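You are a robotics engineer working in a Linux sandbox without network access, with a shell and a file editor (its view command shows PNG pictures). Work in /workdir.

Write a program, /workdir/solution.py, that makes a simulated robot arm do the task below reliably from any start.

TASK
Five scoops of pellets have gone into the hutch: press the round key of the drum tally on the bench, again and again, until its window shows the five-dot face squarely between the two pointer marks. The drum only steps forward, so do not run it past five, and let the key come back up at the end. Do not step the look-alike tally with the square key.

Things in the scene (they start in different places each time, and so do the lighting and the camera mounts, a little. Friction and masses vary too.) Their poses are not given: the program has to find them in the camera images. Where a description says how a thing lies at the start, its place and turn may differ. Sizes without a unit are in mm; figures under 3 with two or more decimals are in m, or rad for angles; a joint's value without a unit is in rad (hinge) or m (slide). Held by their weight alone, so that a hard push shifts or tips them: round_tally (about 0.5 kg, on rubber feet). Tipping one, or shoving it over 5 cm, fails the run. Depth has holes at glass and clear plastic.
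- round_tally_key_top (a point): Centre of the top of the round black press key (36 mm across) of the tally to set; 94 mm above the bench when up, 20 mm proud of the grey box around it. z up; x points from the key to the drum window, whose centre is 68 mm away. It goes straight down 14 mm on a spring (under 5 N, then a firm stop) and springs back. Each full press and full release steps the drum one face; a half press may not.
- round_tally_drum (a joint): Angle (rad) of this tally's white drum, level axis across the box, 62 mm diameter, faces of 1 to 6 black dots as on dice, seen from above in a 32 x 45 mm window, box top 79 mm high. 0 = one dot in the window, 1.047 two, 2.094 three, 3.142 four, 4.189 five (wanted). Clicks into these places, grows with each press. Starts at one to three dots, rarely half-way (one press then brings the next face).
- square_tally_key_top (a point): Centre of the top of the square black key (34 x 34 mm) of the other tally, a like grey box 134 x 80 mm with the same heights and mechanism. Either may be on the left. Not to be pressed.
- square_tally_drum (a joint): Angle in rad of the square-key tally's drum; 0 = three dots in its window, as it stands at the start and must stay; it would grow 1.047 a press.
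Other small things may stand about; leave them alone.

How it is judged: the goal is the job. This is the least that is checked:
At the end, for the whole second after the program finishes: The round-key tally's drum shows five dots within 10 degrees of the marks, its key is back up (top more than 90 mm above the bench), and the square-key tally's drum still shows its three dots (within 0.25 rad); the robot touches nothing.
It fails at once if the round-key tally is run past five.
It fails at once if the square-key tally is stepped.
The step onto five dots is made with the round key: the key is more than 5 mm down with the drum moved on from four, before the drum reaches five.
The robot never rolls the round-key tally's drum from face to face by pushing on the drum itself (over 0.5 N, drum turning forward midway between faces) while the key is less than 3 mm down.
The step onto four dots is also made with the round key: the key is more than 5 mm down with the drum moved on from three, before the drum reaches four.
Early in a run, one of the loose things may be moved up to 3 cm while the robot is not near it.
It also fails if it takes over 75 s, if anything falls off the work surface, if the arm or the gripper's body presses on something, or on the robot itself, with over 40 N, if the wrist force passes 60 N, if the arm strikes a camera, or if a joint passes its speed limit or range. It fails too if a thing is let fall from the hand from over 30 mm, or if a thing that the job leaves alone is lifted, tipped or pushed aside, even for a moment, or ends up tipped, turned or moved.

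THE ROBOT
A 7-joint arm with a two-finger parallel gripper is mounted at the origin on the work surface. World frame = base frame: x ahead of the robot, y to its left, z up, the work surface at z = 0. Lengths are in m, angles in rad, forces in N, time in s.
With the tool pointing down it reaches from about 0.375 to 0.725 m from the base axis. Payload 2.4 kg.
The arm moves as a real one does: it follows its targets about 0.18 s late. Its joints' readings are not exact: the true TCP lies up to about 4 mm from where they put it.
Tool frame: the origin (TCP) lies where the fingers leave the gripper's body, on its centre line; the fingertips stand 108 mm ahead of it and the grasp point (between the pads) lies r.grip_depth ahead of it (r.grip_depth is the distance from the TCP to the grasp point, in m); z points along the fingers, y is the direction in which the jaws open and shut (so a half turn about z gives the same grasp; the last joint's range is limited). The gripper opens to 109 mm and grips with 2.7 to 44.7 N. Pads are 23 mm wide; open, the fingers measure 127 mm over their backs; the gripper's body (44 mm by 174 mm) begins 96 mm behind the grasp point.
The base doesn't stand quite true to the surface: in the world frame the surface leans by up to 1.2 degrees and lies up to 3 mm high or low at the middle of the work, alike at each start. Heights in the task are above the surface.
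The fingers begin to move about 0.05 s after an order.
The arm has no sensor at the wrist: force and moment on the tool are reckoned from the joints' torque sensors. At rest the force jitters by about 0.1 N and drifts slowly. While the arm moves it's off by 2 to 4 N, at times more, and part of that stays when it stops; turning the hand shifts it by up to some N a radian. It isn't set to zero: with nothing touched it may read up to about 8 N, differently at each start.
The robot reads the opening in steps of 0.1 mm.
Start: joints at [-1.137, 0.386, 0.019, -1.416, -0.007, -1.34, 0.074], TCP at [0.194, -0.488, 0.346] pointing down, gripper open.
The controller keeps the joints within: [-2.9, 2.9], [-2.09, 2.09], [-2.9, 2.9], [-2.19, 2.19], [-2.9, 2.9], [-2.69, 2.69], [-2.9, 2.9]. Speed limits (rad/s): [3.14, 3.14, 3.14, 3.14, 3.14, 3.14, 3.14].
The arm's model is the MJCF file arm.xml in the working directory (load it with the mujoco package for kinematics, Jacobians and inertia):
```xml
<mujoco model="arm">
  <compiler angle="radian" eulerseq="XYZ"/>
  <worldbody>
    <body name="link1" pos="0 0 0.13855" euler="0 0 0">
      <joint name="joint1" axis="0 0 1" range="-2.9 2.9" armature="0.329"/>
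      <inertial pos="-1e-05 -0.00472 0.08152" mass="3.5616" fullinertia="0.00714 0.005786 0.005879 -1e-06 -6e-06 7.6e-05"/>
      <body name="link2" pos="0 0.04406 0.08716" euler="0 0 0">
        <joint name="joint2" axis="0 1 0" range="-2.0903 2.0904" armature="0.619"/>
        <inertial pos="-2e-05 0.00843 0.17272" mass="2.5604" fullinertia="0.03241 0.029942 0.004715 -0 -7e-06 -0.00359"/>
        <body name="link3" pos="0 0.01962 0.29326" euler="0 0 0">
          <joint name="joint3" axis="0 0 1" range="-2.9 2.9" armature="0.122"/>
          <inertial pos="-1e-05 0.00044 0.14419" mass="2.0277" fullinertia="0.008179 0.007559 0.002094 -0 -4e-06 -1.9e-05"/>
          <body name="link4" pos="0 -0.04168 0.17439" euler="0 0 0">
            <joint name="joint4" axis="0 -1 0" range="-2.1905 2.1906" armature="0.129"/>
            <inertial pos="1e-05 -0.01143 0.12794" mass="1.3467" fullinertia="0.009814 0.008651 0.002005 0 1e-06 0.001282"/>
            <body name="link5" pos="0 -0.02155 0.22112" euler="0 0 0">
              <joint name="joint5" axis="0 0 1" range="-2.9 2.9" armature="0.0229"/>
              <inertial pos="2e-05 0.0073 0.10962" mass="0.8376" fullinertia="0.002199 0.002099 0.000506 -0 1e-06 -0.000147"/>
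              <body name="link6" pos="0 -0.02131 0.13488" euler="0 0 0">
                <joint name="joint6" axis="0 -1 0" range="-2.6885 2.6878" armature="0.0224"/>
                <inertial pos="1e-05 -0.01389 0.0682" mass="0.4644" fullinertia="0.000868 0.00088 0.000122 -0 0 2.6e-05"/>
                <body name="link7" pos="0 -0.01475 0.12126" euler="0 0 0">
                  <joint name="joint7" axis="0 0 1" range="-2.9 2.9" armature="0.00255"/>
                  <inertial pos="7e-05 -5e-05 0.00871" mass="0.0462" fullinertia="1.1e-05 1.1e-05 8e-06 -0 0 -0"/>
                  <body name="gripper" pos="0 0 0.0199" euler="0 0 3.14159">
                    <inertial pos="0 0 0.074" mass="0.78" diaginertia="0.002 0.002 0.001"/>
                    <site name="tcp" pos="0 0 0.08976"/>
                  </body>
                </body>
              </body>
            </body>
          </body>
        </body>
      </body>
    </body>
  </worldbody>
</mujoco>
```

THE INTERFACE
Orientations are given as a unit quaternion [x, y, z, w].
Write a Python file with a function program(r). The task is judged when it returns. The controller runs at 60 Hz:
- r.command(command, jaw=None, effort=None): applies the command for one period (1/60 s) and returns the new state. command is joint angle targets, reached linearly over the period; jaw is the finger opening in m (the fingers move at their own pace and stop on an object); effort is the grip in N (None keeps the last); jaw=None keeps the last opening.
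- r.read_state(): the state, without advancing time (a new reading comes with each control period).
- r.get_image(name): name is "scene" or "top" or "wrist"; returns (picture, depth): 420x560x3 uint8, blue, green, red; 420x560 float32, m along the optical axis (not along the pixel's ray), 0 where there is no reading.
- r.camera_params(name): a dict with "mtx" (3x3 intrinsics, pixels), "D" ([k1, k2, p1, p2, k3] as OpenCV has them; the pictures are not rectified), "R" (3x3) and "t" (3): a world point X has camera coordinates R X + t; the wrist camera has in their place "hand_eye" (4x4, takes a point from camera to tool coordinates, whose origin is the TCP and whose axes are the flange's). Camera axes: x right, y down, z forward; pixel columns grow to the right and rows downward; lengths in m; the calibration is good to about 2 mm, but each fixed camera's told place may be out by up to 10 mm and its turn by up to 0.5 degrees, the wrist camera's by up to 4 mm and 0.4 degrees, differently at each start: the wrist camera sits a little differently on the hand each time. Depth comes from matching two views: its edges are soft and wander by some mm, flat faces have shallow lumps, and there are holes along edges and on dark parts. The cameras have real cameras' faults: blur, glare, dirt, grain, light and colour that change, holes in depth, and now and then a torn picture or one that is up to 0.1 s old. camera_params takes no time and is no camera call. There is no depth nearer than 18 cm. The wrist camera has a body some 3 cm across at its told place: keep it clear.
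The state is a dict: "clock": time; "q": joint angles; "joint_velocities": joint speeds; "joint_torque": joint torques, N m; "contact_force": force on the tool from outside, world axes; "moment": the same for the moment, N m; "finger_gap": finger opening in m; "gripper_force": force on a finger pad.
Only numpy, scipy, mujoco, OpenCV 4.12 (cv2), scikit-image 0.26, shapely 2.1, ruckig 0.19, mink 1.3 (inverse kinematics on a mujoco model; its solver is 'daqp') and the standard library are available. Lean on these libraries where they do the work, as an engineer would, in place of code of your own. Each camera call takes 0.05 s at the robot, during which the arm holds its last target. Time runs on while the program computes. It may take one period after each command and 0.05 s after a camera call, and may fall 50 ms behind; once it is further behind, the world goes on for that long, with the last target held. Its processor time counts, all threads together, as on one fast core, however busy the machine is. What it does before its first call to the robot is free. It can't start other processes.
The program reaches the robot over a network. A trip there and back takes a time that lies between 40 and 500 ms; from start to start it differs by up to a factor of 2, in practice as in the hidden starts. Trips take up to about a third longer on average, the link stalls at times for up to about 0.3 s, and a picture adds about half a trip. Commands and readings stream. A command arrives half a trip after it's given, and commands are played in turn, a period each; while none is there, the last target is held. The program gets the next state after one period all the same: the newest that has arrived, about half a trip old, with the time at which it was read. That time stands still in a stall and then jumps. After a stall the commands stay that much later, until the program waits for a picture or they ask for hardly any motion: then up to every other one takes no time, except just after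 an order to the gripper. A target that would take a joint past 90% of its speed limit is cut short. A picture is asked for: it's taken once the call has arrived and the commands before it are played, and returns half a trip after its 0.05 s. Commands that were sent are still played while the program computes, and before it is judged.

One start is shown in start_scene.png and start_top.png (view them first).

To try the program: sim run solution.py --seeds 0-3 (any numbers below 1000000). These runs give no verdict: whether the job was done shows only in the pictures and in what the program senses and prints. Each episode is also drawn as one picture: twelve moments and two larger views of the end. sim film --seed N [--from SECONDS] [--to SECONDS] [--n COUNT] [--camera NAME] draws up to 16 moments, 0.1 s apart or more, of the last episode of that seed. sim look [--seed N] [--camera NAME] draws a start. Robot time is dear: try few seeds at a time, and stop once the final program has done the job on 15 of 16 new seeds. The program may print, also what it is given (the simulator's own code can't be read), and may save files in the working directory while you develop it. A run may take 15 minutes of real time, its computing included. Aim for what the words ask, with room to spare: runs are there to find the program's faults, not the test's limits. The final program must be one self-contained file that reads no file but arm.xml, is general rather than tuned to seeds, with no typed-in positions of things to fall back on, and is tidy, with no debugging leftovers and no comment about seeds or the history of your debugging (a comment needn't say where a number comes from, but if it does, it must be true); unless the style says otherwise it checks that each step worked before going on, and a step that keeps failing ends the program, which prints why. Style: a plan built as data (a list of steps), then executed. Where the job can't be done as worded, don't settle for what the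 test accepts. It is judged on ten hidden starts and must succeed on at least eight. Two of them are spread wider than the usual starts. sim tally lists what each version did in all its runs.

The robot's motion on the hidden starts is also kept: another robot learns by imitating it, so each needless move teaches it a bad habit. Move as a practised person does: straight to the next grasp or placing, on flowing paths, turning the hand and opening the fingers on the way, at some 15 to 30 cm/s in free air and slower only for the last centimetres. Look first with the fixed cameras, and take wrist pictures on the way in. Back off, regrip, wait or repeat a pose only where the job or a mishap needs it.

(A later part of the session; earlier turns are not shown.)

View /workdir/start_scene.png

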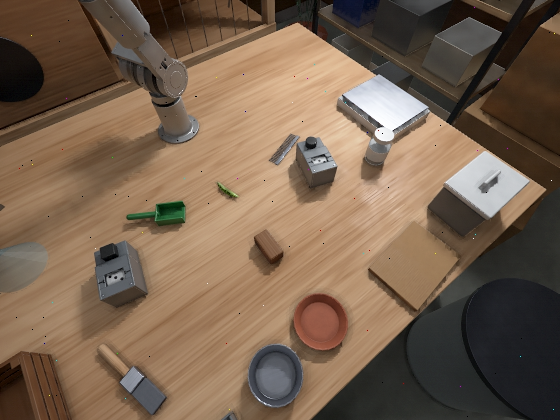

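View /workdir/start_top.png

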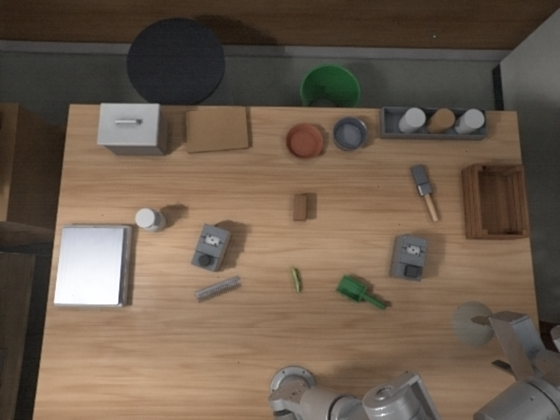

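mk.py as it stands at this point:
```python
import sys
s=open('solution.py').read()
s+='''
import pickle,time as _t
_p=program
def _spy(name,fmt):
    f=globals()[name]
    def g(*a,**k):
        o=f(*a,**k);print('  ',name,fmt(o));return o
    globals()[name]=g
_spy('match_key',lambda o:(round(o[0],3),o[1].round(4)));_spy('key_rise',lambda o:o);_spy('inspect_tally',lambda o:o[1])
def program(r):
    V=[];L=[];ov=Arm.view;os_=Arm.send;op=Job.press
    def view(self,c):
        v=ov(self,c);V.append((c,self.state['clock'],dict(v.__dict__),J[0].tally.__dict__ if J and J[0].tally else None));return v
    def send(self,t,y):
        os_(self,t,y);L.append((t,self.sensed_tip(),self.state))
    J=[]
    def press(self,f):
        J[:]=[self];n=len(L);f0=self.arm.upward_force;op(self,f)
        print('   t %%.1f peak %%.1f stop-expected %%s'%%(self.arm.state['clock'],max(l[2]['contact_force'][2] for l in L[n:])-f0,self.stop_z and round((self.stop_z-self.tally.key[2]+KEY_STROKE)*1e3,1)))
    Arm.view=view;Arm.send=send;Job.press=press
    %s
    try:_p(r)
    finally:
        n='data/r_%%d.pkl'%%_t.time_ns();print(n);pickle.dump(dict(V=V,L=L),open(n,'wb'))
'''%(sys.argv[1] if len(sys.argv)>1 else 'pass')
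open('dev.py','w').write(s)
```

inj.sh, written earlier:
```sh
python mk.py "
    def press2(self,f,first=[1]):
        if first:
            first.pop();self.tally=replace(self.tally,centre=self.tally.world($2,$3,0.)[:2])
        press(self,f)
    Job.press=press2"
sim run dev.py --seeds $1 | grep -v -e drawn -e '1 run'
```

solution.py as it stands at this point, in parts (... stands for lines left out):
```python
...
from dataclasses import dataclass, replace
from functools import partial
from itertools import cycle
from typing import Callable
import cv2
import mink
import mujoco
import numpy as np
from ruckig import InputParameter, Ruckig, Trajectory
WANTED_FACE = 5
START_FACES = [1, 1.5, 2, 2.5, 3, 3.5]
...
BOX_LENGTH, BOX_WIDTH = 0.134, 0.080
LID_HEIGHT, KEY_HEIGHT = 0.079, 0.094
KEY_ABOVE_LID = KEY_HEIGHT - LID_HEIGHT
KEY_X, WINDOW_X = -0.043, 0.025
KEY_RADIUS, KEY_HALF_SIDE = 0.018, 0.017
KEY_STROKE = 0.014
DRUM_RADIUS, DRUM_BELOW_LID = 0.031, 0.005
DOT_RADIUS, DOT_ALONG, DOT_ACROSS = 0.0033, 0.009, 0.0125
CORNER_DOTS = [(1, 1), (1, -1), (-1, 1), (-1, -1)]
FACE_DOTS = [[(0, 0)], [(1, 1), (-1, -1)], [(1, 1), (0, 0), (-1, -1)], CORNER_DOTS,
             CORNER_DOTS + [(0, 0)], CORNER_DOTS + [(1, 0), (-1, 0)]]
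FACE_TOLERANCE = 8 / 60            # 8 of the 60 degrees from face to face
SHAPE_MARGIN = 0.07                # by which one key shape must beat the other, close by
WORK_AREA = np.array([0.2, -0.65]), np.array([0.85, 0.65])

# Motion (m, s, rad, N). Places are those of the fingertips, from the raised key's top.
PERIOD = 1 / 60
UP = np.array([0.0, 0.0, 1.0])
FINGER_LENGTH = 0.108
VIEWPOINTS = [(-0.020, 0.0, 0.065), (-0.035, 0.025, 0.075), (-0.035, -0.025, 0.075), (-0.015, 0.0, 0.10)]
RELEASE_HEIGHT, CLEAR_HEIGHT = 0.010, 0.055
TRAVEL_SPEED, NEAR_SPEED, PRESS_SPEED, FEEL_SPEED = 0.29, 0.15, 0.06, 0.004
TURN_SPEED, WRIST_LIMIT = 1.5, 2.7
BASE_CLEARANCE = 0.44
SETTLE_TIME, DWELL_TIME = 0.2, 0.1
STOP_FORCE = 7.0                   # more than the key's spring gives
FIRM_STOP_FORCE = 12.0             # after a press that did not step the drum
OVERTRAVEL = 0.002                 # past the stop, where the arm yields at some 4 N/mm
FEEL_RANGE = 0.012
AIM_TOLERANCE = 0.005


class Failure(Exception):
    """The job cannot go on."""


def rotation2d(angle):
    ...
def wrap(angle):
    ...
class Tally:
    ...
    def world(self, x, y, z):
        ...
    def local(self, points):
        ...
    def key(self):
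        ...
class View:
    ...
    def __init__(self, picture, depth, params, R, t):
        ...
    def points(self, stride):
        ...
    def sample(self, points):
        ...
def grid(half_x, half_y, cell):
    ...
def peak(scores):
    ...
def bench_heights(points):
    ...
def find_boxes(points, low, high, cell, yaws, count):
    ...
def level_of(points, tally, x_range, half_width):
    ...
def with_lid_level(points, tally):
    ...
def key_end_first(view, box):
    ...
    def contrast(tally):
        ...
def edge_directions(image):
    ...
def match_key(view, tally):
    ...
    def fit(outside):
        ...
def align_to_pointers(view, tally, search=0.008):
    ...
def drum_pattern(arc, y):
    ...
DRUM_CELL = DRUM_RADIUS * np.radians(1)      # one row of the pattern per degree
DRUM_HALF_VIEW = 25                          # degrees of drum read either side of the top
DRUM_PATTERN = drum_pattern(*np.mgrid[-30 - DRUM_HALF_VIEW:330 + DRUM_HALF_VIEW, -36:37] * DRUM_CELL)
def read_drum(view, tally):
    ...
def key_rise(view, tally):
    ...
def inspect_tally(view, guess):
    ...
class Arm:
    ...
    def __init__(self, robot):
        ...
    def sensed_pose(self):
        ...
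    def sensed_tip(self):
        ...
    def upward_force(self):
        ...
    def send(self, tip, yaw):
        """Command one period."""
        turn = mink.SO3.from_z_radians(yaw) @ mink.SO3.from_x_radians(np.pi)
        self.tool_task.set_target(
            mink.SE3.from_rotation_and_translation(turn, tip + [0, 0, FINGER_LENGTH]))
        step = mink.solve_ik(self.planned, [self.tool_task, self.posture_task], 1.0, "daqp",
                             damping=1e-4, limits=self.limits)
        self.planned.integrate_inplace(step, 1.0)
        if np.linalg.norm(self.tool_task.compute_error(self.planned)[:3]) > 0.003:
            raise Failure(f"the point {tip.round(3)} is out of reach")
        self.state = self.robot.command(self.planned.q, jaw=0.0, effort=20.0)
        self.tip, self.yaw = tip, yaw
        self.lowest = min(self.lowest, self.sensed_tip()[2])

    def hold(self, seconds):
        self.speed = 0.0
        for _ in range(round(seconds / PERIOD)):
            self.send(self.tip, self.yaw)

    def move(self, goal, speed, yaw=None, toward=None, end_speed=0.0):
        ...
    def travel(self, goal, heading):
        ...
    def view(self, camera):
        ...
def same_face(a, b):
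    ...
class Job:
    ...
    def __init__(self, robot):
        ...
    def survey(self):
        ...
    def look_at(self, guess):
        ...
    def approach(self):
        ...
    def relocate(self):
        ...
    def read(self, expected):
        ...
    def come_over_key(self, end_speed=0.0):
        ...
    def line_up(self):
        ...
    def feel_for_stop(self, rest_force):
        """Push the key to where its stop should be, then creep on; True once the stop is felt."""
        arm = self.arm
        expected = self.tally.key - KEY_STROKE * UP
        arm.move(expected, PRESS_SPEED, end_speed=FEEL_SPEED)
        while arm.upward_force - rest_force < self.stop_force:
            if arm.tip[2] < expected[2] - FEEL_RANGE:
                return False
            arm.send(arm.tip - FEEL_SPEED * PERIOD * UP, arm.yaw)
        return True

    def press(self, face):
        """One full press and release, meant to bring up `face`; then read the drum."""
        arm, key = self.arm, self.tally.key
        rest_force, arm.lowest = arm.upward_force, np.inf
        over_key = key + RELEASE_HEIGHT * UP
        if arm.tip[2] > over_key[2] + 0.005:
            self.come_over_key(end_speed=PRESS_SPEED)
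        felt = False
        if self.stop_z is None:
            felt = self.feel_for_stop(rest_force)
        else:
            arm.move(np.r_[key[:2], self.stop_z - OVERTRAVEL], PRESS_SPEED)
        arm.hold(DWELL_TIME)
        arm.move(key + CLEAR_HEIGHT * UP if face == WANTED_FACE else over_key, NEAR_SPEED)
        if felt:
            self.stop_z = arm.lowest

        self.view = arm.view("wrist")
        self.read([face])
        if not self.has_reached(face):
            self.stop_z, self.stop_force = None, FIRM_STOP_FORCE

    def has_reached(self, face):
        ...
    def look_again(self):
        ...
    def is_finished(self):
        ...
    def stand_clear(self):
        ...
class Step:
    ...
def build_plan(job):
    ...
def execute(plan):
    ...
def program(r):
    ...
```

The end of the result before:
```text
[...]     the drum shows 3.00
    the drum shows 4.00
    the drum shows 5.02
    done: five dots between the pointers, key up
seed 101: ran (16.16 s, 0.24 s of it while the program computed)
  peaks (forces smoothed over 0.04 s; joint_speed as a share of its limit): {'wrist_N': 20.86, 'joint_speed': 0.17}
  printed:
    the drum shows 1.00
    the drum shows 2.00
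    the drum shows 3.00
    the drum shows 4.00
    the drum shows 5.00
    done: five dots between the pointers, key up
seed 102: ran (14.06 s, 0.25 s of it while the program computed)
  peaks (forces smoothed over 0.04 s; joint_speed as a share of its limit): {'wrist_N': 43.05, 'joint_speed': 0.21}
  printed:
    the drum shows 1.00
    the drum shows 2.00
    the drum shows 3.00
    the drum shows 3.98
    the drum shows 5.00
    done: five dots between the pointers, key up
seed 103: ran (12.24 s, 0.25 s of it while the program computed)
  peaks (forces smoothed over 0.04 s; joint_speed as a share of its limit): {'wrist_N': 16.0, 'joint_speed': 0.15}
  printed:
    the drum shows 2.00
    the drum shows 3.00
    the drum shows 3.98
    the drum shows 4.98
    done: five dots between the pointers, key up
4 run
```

```bash
cd /workdir; python mk.py; sim run dev.py --seeds 102 | grep -v drawn; cat > v9.py <<'E'
import pickle,glob
from solution import *
def mv(vd):
    v=View.__new__(View);v.__dict__=vd;return v
F=sorted(glob.glob('data/r_*'))
for f in F[12:]:
    d=pickle.load(open(f,'rb'));T=Tally(**d['V'][-1][3]);o=[]
    low=min(l[1][2] for l in d['L'])
    for c,t,vd,tl in d['V'][1:]:
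        p=mv(vd).points(2);o.append(round(1e3*(with_lid_level(p,T).lid_z+.001-low),1))
    print(np.array(o), 'stop z %.1f'%(low*1e3))
for t,m,s in d['L'][80:330:6]:print(round(s['clock'],2),t.round(4),m.round(4),s['contact_force'].round(1))
E
python v9.py
```

```text
seed 102: ran (14.06 s, 0.25 s of it while the program computed)
  peaks (forces smoothed over 0.04 s; joint_speed as a share of its limit): {'wrist_N': 43.05, 'joint_speed': 0.21}
  printed:
       match_key (0.419, array([0.4227, 0.161 , 0.0897]))
       match_key (-0.201, array([ 0.507 , -0.26  ,  0.0893]))
       match_key (0.308, array([0.3938, 0.1482, 0.0862]))
       inspect_tally round
    the drum shows 1.00
    the drum shows 2.00
       t 7.4 peak 42.0 stop-expected 4.1
    the drum shows 3.00
       t 9.0 peak 17.6 stop-expected 4.1
    the drum shows 3.98
       t 10.6 peak 17.1 stop-expected 4.1
    the drum shows 5.00
       t 12.6 peak 16.3 stop-expected 4.1
       key_rise 0.015980836410081092
    done: five dots between the pointers, key up
    data/r_1799215306359383279.pkl
1 run
[-4.7 -6.   1.8  1.5  9.9  9.5  8.6 14.4] stop z 75.9
[-5.  -6.9  1.3  0.8  8.3  9.1  9.  10.3] stop z 76.6
[-1.  -9.3  8.8  8.5  8. ] stop z 75.7
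[-2.5 -9.4  6.5  4.2  5.2] stop z 74.9
[-0.4 -4.5 15.4  7.8  8.8  7.4] stop z 76.9
[-3.7 -8.6  2.5  2.2 11.7  9.6 10.9] stop z 76.2
[-0.1  0.  -6.3 -0.5  0.2  7.7 -0.2  0.2  7.5 -0.   0.2  6.7  8.7] stop z 76.9
[ -4.1 -10.4   2.6   2.5   6.    2.9] stop z 76.3
1.86 [ 0.3788 -0.2343  0.2194] [ 0.3188 -0.3529  0.231 ] [ 1.4 -1.8  0.1]
1.97 [ 0.3882 -0.2077  0.2162] [ 0.3352 -0.327   0.2289] [ 1.9 -2.6  0.9]
2.04 [ 0.3963 -0.1807  0.2128] [ 0.3457 -0.3086  0.2273] [ 1.5 -3.2  0.7]
2.16 [ 0.4032 -0.1534  0.2091] [ 0.3607 -0.2792  0.2244] [ 1.6 -2.7 -0.5]
2.27 [ 0.4089 -0.1259  0.2052] [ 0.3732 -0.2512  0.2215] [ 1.1 -3.1 -0.4]
2.37 [ 0.4134 -0.0982  0.2011] [ 0.3834 -0.2249  0.2184] [ 2.  -2.8 -0.1]
2.47 [ 0.4168 -0.0703  0.1968] [ 0.3923 -0.1982  0.2152] [ 2.5 -3.  -0.6]
2.56 [ 0.4192 -0.0423  0.1923] [ 0.3994 -0.1733  0.2119] [ 3.3 -2.3  0.1]
2.65 [ 0.4205 -0.0143  0.1877] [ 0.4055 -0.1482  0.2086] [ 1.9 -2.9  0.7]
2.73 [0.4208 0.0138 0.183 ] [ 0.4101 -0.1252  0.2053] [ 0.9 -2.2 -0.1]
2.85 [0.4202 0.0418 0.1781] [ 0.4153 -0.0928  0.2005] [ 1.4 -2.7 -0.7]
2.96 [0.4188 0.0698 0.1731] [ 0.4188 -0.0624  0.1959] [ 1.6 -2.9  0.3]
3.05 [0.4165 0.0978 0.168 ] [ 0.4207 -0.0367  0.1924] [ 2.4 -2.7 -0.5]
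3.14 [0.4135 0.1249 0.1629] [ 0.4216 -0.0111  0.1891] [ 2.1 -2.8 -0.5]
3.24 [0.4107 0.1465 0.1588] [0.421  0.0166 0.1846] [ 2.1 -2.9 -0.7]
3.35 [0.4086 0.1605 0.1561] [0.4201 0.0467 0.1794] [ 2.3 -2.2  0.1]
3.43 [0.4076 0.1668 0.1548] [0.4188 0.0701 0.1753] [ 3.1 -2.2  0. ]
3.57 [0.4074 0.1675 0.1547] [0.4153 0.1074 0.1683] [ 2.5 -2.7  0.9]
3.64 [0.4074 0.1675 0.1547] [0.4127 0.1269 0.1642] [ 2.8 -1.7  0.2]
4.27 [0.4074 0.1675 0.1547] [0.4066 0.1671 0.1548] [ 2.4 -1.8  0.6]
4.39 [0.4067 0.1665 0.1532] [0.4069 0.1673 0.1547] [ 2.5 -2.3  0.7]
4.5 [0.4037 0.1622 0.1461] [0.4071 0.1674 0.1547] [ 2.5 -2.6  0.6]
4.6 [0.3995 0.1562 0.134 ] [0.4072 0.1675 0.1547] [ 2.6 -2.5  0.5]
4.71 [0.3962 0.1515 0.1206] [0.4074 0.1675 0.1547] [ 2.6 -2.6  0.5]
4.81 [0.3942 0.1488 0.1069] [0.4086 0.168  0.1541] [ 2.  -2.5  0.6]
4.9 [0.3938 0.1482 0.0982] [0.4071 0.1656 0.1498] [ 2.7 -2.1  1.2]
5.01 [0.3938 0.1482 0.0962] [0.4026 0.1598 0.1397] [ 1.9 -1.8  0.2]
5.58 [0.3938 0.1482 0.0954] [0.3944 0.1468 0.0967] [ 2.1 -1.9  0.8]
5.64 [0.3938 0.1482 0.0904] [0.3944 0.1468 0.0965] [ 2.1 -2.3  0.9]
5.78 [0.3938 0.1482 0.0844] [0.3943 0.147  0.0964] [ 2.3 -1.9  1. ]
5.88 [0.3938 0.1482 0.0785] [0.3941 0.1472 0.0963] [ 1.9 -2.1  1.1]
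5.92 [0.3938 0.1482 0.0733] [0.3941 0.1474 0.0963] [ 2.  -2.3  0.9]
6.08 [0.3938 0.1482 0.0721] [0.3939 0.1481 0.0931] [ 1.8 -1.6  0.4]
6.17 [0.3938 0.1482 0.0717] [0.3937 0.1483 0.0883] [ 2.  -2.6  4.1]
6.22 [0.3938 0.1482 0.0713] [0.3937 0.1484 0.0861] [ 1.9 -2.3  3.1]
6.38 [0.3938 0.1482 0.0709] [0.3937 0.1482 0.0772] [ 0.6 -2.7 13.2]
6.46 [0.3938 0.1482 0.0709] [0.3937 0.1483 0.0767] [-3.6 -4.5 29.4]
6.58 [0.3938 0.1482 0.0721] [0.3938 0.1483 0.0764] [-6.8 -3.8 38.2]
6.67 [0.3938 0.1482 0.0793] [0.3938 0.1483 0.0763] [-7.7 -3.7 41.1]
6.75 [0.3938 0.1482 0.0894] [0.3939 0.1483 0.0763] [-8.4 -4.  42.2]
6.88 [0.3938 0.1482 0.0955] [0.3938 0.1483 0.0763] [-8.2 -3.9 41.8]
7.45 [0.3938 0.1482 0.0962] [0.3922 0.1481 0.0945] [ 2.5 -1.7 -0.4]
```

```bash
cd /workdir; cat > v10.py <<'E'
import pickle,glob
from solution import *
def mv(vd):
    v=View.__new__(View);v.__dict__=vd;return v
HE=pickle.load(open('data/exp.pkl','rb'))['p']['hand_eye'];A=[];O=[]
for f in sorted(glob.glob('data/r_*')):
    d=pickle.load(open(f,'rb'));T=Tally(**d['V'][-1][3]);o=[]
    L=d['L'][-130:];low=min(l[1][2] for l in L);cl=min(l[0][2] for l in d['L']);pk=max(l[2]['contact_force'][2] for l in d['L'])-d['L'][0][2]['contact_force'][2]
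    for c,t,vd,tl in d['V'][1:]:
        v=mv(dict(vd));v.R=HE[:3,:3].T;v.t=-v.R@HE[:3,3];p=v.points(1)
        k=(abs(p[:,0]-.01)<.008)&(abs(p[:,1])<.014)&(p[:,2]<.12)
        o.append((k.sum(),*np.percentile(p[k,2],[50,75,90])*1e3,np.median(p[k,0])*1e3) if k.sum() else (0,)*5)
    o=np.array(o);e=(low-T.key[2]+.014)*1e3;A.append([e,*o[0]])
    O.append(cv2.resize(np.clip((d['V'][1][2]['depth'][235:275,235:295]-.175)*8000,0,255).astype('u1'),None,fx=4,fy=4,interpolation=0))
    print('err %.1f r %.2f k %.1f'%(e,np.hypot(*T.key[:2]),pk/(low-cl+.0004)/1e3),o[0].round(1),'75pct',o[:,2].round(1))
A=np.array(A);print(np.corrcoef(A.T)[0].round(2))
while len(O)%7:O.append(O[0]*0)
cv2.imwrite('o.png',np.vstack([np.hstack(O[i:i+7]) for i in range(0,len(O),7)]))
E
python v10.py
```

View /workdir/o.png

```text
err -0.6 r 0.60 k 4.2 [130.  100.5 102.6 107.4  10.6] 75pct [102.6 107.4 103. ]
err 0.9 r 0.59 k 3.9 [166.  101.2 103.4 107.9  10. ] 75pct [103.4 110.4 109.4 103.5]
err -1.9 r 0.69 k 3.1 [111.  101.4 104.5 108.3  12.8] 75pct [104.5 104.6 105.  106.9 108.9 107.7 105.1]
err 4.6 r 0.66 k 3.4 [134.  103.3 105.  110.3  10.1] 75pct [105.  104.5 104.3 105.  104.5 109.8 109.4 109.5 104.4]
err -1.0 r 0.58 k 4.3 [ 80.  101.3 104.7 110.1  12.5] 75pct [104.7 109.4 110.  105.5]
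err 1.0 r 0.59 k 4.0 [193.  102.3 104.3 108.8  11.4] 75pct [104.3 108.8 105.1 109.1 105.1]
err -2.0 r 0.59 k 4.2 [ 63.  104.4 107.3 112.4  10.2] 75pct [107.3 107.4 108.5 104.6]
err 0.3 r 0.64 k 3.6 [110.  101.6 104.3 109.5  13.9] 75pct [104.3 111.8 110.  104.6]
err 0.3 r 0.49 k 5.8 [159.  103.4 105.6 108.8  15.8] 75pct [105.6 108.6 105.1 105.7]
err -1.3 r 0.46 k 5.7 [131.  101.3 104.9 109.1  10.9] 75pct [104.9 111.5 104.1 109.7 110.7 104.1 104.6]
err -2.3 r 0.52 k 2.1 [127.  100.5 103.2 107.4   9.5] 75pct [103.2 108.  102.9 102.2 110.3 109.1 109.5 103.2 102.8]
err 0.8 r 0.53 k 4.3 [173.  103.  105.2 109.1  12.9] 75pct [105.2 109.3 107.5 106.2]
err -0.9 r 0.52 k 4.5 [127.  100.5 103.2 107.4   9.5] 75pct [103.2 103.3 116.4 117.4 110.7 111.8 111.6 103.1]
err -0.6 r 0.46 k 5.3 [131.  101.3 104.9 109.1  10.9] 75pct [104.9 104.8 116.6 117.6 112.2 113.2 113.2 105.4]
err 1.2 r 0.61 k 3.7 [114.  102.6 104.3 108.6  16.3] 75pct [104.3 107.9 110.1 110.  105.7]
err 2.8 r 0.61 k 3.3 [174.  102.6 105.2 110.1  10.4] 75pct [105.2 106.7 111.3 111.8 105.6]
err 0.7 r 0.54 k 4.8 [121.  102.3 104.5 109.8  14.8] 75pct [104.5 110.3 114.5 108.9 109.1 105.5]
err -1.7 r 0.55 k 4.4 [ 94.  101.2 103.2 107.2  13. ] 75pct [103.2 104.3 116.9 118.  113.5 113.8 103.2]
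err 0.2 r 0.55 k 4.8 [120.  102.5 104.5 108.8  14.6] 75pct [104.5 104.6 105.4 116.4 117.3 112.3 118.6 117.8 109.8 119.  117.7 109.5
 104.5]
err 4.9 r 0.42 k 6.6 [202.  104.5 107.  109.4  14. ] 75pct [107.  108.  113.5 113.  113.4 107.5]
[1.   0.64 0.58 0.36 0.27 0.17]
```

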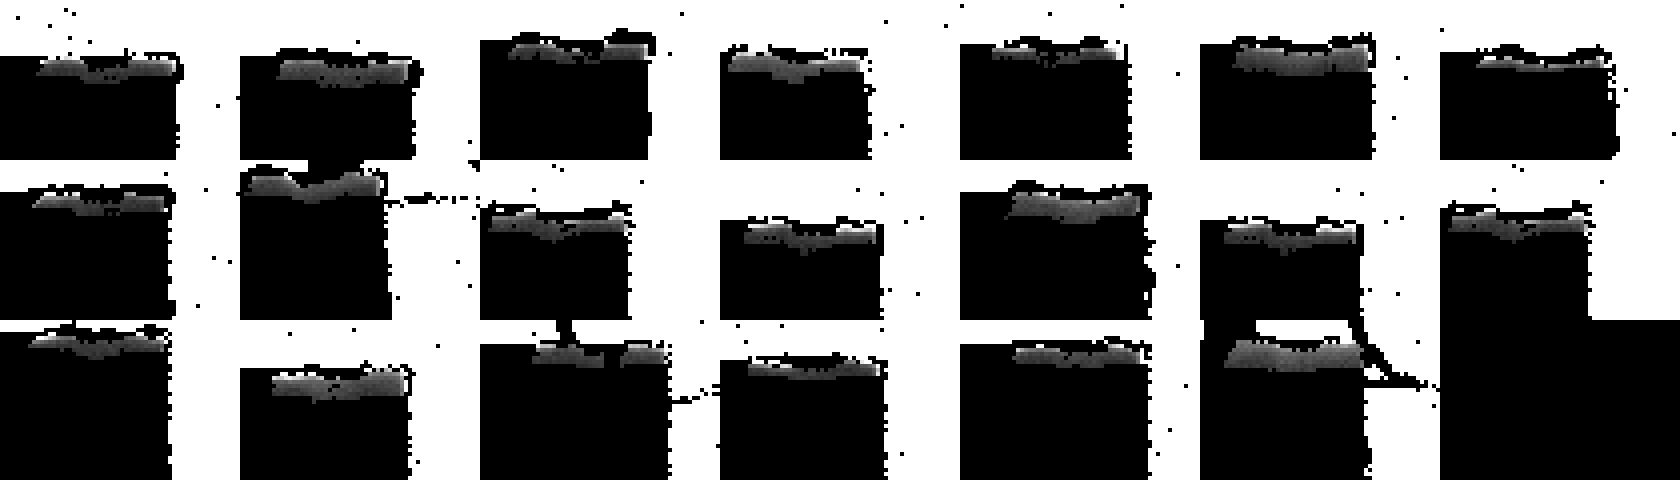

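```bash
cd /workdir; python - <<'E'
s=open('solution.py').read()
def R(a,b):
    global s
    assert a in s,a
    s=s.replace(a,b)
R("TRAVEL_SPEED, NEAR_SPEED, PRESS_SPEED, FEEL_SPEED = 0.29, 0.15, 0.06, 0.004\n","TRAVEL_SPEED, NEAR_SPEED, PRESS_SPEED = 0.29, 0.15, 0.06\nFEEL_RATE = 0.007                  # creep speed per metre of reach: the arm is stiffer near its base\n")
R("FEEL_RANGE = 0.012\n","FEEL_EARLY, FEEL_LATE = 0.003, 0.012   # span of the creep around the expected stop\n")
R("at some 4 N/mm","at some 3 to 8 N/mm")
R('''to where its stop should be,''','''nearly to its stop,''')
R('''        arm.move(expected, PRESS_SPEED, end_speed=FEEL_SPEED)
''','''        creep = FEEL_RATE * np.linalg.norm(expected[:2])
        arm.move(expected + FEEL_EARLY * UP, PRESS_SPEED, end_speed=creep)
''')
R('''        while arm.upward_force - rest_force < self.stop_force:
            if arm.tip[2] < expected[2] - FEEL_RANGE:
                return False
            arm.send(arm.tip - FEEL_SPEED * PERIOD * UP, arm.yaw)
        return True
''','''        while arm.tip[2] > expected[2] - FEEL_LATE:
            arm.send(arm.tip - creep * PERIOD * UP, arm.yaw)
            key_is_down = arm.sensed_tip()[2] < expected[2] + KEY_STROKE / 2
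            if key_is_down and arm.upward_force - rest_force > self.stop_force:
                return True
        return False
''')
R('''PRESS_SPEED)
        arm.hold(DWELL_TIME)
''','''PRESS_SPEED)
            arm.hold(DWELL_TIME)
''')
R('''        arm.move(expected + FEEL_EARLY * UP, PRESS_SPEED, end_speed=creep)
''','''        arm.move(expected + FEEL_EARLY * UP, PRESS_SPEED, end_speed=creep)
''')
# any force well beyond the spring's ends the push, wherever the fingers are
R('''            key_is_down = arm.sensed_tip()[2] < expected[2] + KEY_STROKE / 2
            if key_is_down and arm.upward_force - rest_force > self.stop_force:
''','''            key_is_down = arm.sensed_tip()[2] < expected[2] + KEY_STROKE / 2
            if arm.upward_force - rest_force > (self.stop_force if key_is_down else FIRM_STOP_FORCE):
''')
R("# after a press that did not step the drum","# early in the stroke, or after a press that did not step the drum")
R('''        self.tip, self.yaw = tip, yaw
''','''        self.tip, self.yaw, self.speed = tip, yaw, 0.0
''')
R('''        self.speed = 0.0
        for _''','''        for _''')
open('solution.py','w').write(s)
E
python mk.py; sim run dev.py --seeds 102 | grep -v -e drawn -e match_key; sim run dev.py --seeds 1 | grep -v -e drawn -e match_key
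```

```text
seed 102: ran (13.89 s, 0.25 s of it while the program computed)
  peaks (forces smoothed over 0.04 s; joint_speed as a share of its limit): {'wrist_N': 23.89, 'joint_speed': 0.21}
  printed:
       inspect_tally round
    the drum shows 1.00
    the drum shows 2.00
       t 7.3 peak 23.4 stop-expected 4.7
    the drum shows 3.00
       t 8.9 peak 14.3 stop-expected 4.7
    the drum shows 4.00
       t 10.5 peak 15.2 stop-expected 4.7
    the drum shows 5.00
       t 12.5 peak 13.8 stop-expected 4.7
       key_rise 0.016044254544831285
    done: five dots between the pointers, key up
    data/r_1799215375497567737.pkl
1 run
seed 1: ran (14.58 s, 0.28 s of it while the program computed)
  peaks (forces smoothed over 0.04 s; joint_speed as a share of its limit): {'wrist_N': 13.04, 'joint_speed': 0.15}
  printed:
       inspect_tally round
    the drum shows 1.00
    the drum shows 1.97
       t 7.6 peak 13.0 stop-expected 2.5
    the drum shows 2.98
       t 9.3 peak 8.1 stop-expected 2.5
    the drum shows 3.98
       t 11.0 peak 8.3 stop-expected 2.5
    the drum shows 5.00
       t 13.1 peak 8.9 stop-expected 2.5
       key_rise 0.01610814855712195
    done: five dots between the pointers, key up
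    data/r_1799215398629370705.pkl
1 run
```

```bash
cd /workdir; md5sum solution.py; for s in 200-203 204-207; do sim run solution.py --seeds $s | tee -a final.log | grep -v drawn | tr '\n' ' ' | sed 's/seed/\nseed/g; s/the drum shows//g; s/(forces[^)]*)//g; s/  */ /g'; done
```

```text
3e3527eaa0ba185d290a0290a55997e8  solution.py

seed 200: ran (13.59 s, 0.23 s of it while the program computed) peaks : {'wrist_N': 15.67, 'joint_speed': 0.2} printed: 2.00 3.00 4.00 5.00 done: five dots between the pointers, key up 
seed 201: ran (13.02 s, 0.16 s of it while the program computed) peaks : {'wrist_N': 19.49, 'joint_speed': 0.2} printed: 3.00 3.98 5.00 done: five dots between the pointers, key up 
seed 202: ran (11.11 s, 0.24 s of it while the program computed) peaks : {'wrist_N': 13.5, 'joint_speed': 0.19} printed: 3.00 4.00 5.00 done: five dots between the pointers, key up 
seed 203: ran (12.02 s, 0.28 s of it while the program computed) peaks : {'wrist_N': 19.48, 'joint_speed': 0.2} printed: 2.98 3.98 4.98 done: five dots between the pointers, key up 4 run 
seed 204: ran (12.49 s, 0.27 s of it while the program computed) peaks : {'wrist_N': 14.83, 'joint_speed': 0.21} printed: 3.00 4.00 5.02 done: five dots between the pointers, key up 
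seed 205: ran (14.01 s, 0.11 s of it while the program computed) peaks : {'wrist_N': 19.67, 'joint_speed': 0.21} printed: 3.00 4.00 5.00 done: five dots between the pointers, key up 
seed 206: ran (11.51 s, 0.16 s of it while the program computed) peaks : {'wrist_N': 12.5, 'joint_speed': 0.2} printed: 3.02 4.00 5.00 done: five dots between the pointers, key up 
seed 207: ran (12.0 s, 0.22 s of it while the program computed) peaks : {'wrist_N': 13.86, 'joint_speed': 0.2} printed: 3.00 4.00 5.02 done: five dots between the pointers, key up 4 run
```

```bash
cd /workdir; for s in 208-211 212-215; do sim run solution.py --seeds $s | tee -a final.log | grep -v drawn | tr '\n' ' ' | sed 's/seed/\nseed/g; s/the drum shows//g; s/(forces[^)]*)//g; s/  */ /g'; done; python - <<'E'
import cv2,re,numpy as np
F=re.findall(r'picture: (\S+)',open('final.log').read());print(len(F))
I=[cv2.imread(f) for f in F]
W=[np.hstack([i[700:1000,170:430],cv2.resize(i[0:225,0:300],(200,150)).repeat(1,0).tolist() and np.vstack([cv2.resize(i[0:225,0:300],(200,150)),cv2.resize(i[450:675,900:1200],(200,150))])]).astype('u1') for i in I]
cv2.imwrite('o.png',np.vstack([np.hstack(W[k:k+4]) for k in range(0,16,4)]))
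T=[cv2.resize(i[790:1030,680:1160],None,fx=1,fy=1) for i in I]
cv2.imwrite('a.png',np.vstack([np.hstack(T[k:k+4]) for k in range(0,16,4)]))
E
```

View /workdir/o.png

View /workdir/a.png

```text

seed 208: ran (18.58 s, 0.19 s of it while the program computed) peaks : {'wrist_N': 15.58, 'joint_speed': 0.2} printed: 1.00 1.98 3.00 4.00 5.00 done: five dots between the pointers, key up 
seed 209: ran (14.49 s, 0.1 s of it while the program computed) peaks : {'wrist_N': 16.93, 'joint_speed': 0.19} printed: 1.98 3.00 4.00 5.00 done: five dots between the pointers, key up 
seed 210: ran (12.67 s, 0.24 s of it while the program computed) peaks : {'wrist_N': 15.39, 'joint_speed': 0.19} printed: 1.98 2.98 3.98 5.00 done: five dots between the pointers, key up 
seed 211: ran (13.87 s, 0.17 s of it while the program computed) peaks : {'wrist_N': 14.57, 'joint_speed': 0.2} printed: 2.00 2.98 3.98 5.00 done: five dots between the pointers, key up 4 run 
seed 212: ran (13.63 s, 0.29 s of it while the program computed) peaks : {'wrist_N': 13.77, 'joint_speed': 0.19} printed: 3.00 4.00 5.00 done: five dots between the pointers, key up 
seed 213: ran (15.74 s, 0.25 s of it while the program computed) peaks : {'wrist_N': 13.14, 'joint_speed': 0.19} printed: 1.00 1.98 3.00 4.00 5.00 done: five dots between the pointers, key up 
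seed 214: ran (11.87 s, 0.23 s of it while the program computed) peaks : {'wrist_N': 15.83, 'joint_speed': 0.2} printed: 3.02 4.00 5.00 done: five dots between the pointers, key up 
seed 215: ran (12.89 s, 0.11 s of it while the program computed) peaks : {'wrist_N': 14.55, 'joint_speed': 0.2} printed: 2.00 2.98 4.00 5.00 done: five dots between the pointers, key up 4 run 16
```

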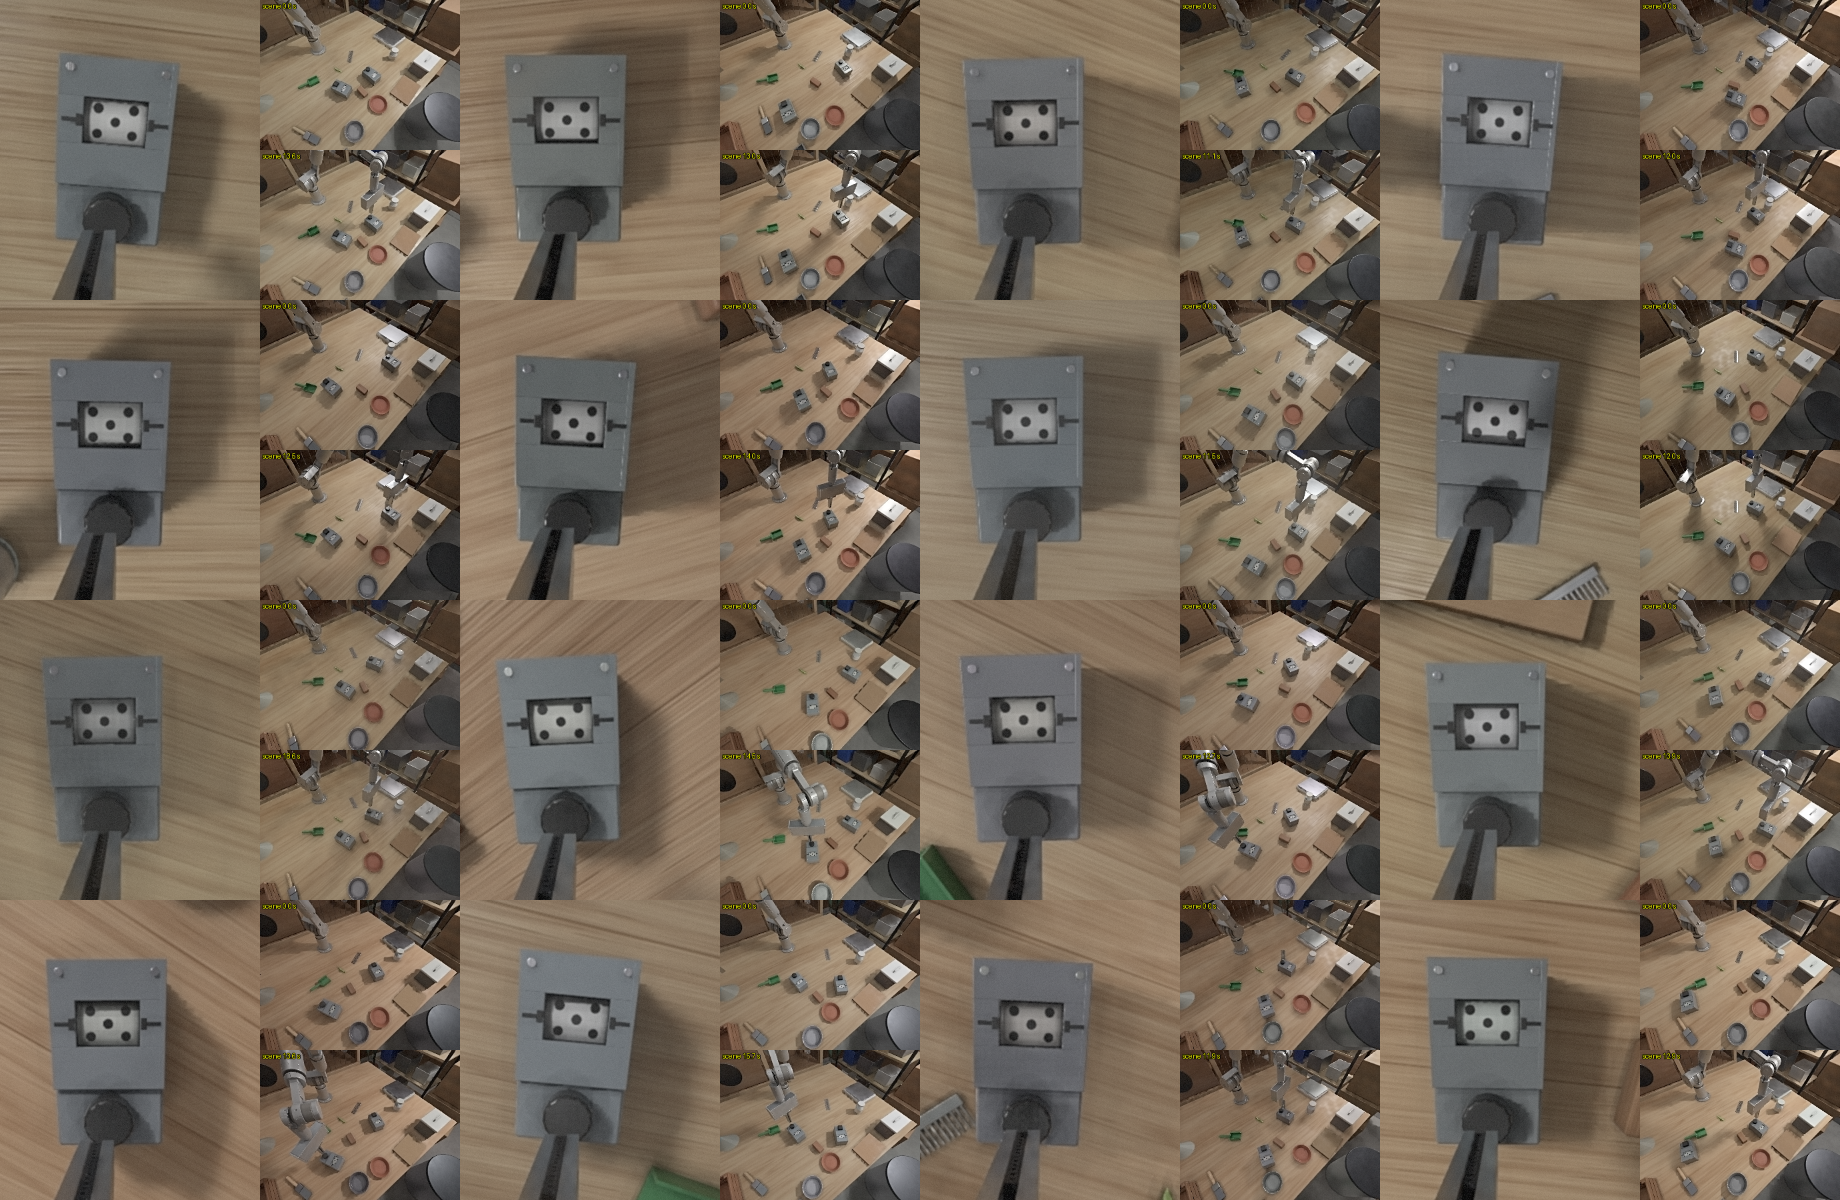

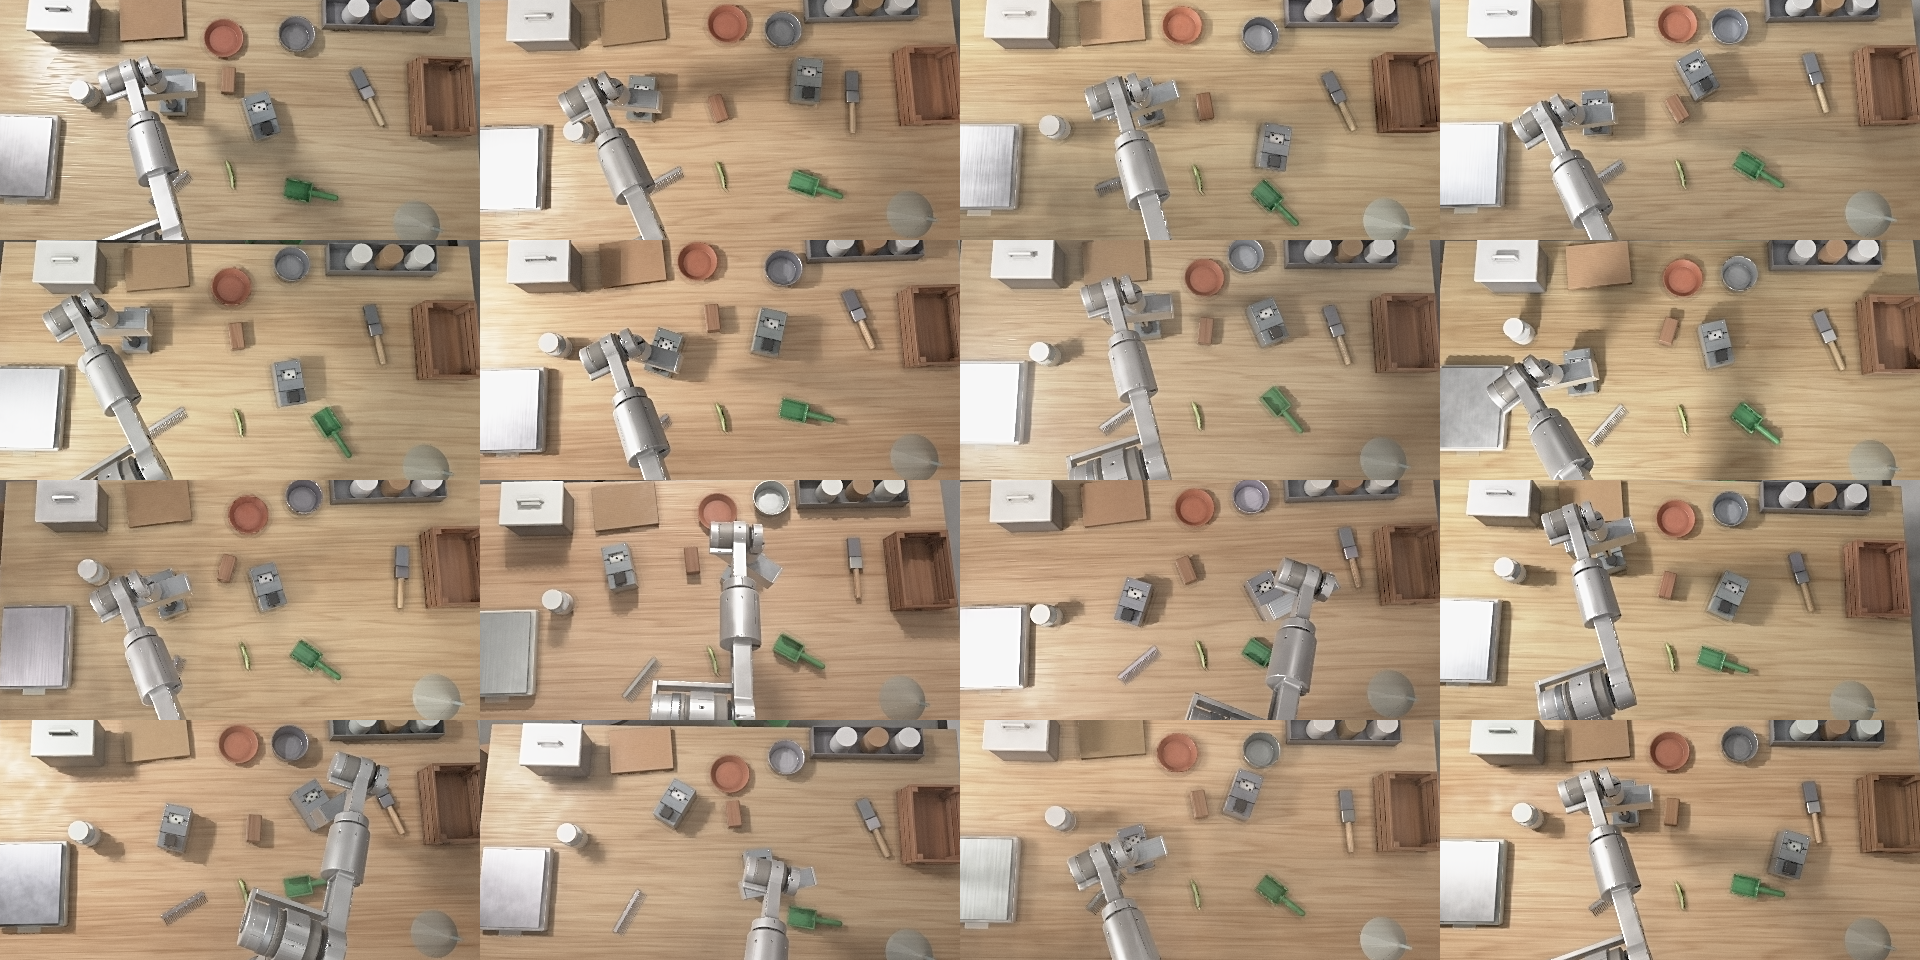

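```bash
cd /workdir; md5sum solution.py; sim tally solution.py | tail -8; mkdir -p dev && mv grab.py exp.py sq.py dev.py mk.py lib0.py t.py v*.py inj.sh prof a.png b.png c.png o.png final.log data dev/; rm -rf __pycache__; grep -n -i -E 'seed|debug|pickle|open\(' solution.py; ls
```

```text
3e3527eaa0ba185d290a0290a55997e8  solution.py
version 9, dev.py: 1 runs, on seeds 26; peak wrist force 20 N, highest fall 0 mm, largest shift of a thing to be left alone 0 mm
version 10, dev.py: 1 runs, on seeds 27; peak wrist force 22 N, highest fall 0 mm, largest shift of a thing to be left alone 0 mm
version 11, dev.py: 6 runs, on seeds 25-26,30-33; peak wrist force 19 N, highest fall 0 mm, largest shift of a thing to be left alone 0 mm
version 12, dev.py: 1 runs, on seeds 31; peak wrist force 16 N, highest fall 0 mm, largest shift of a thing to be left alone 0 mm
version 13, solution.py: 4 runs, on seeds 100-103; peak wrist force 43 N, highest fall 0 mm, largest shift of a thing to be left alone 0 mm
version 14, dev.py: 1 runs, on seeds 102; peak wrist force 43 N, highest fall 0 mm, largest shift of a thing to be left alone 0 mm
version 15, dev.py: 2 runs, on seeds 1,102; peak wrist force 24 N, highest fall 0 mm, largest shift of a thing to be left alone 0 mm
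version 16, solution.py as it stands: 16 runs, on seeds 200-215; peak wrist force 20 N, highest fall 0 mm, largest shift of a thing to be left alone 0 mm
arm.xml
dev
pics
solution.py
start_scene.png
start_top.png
```

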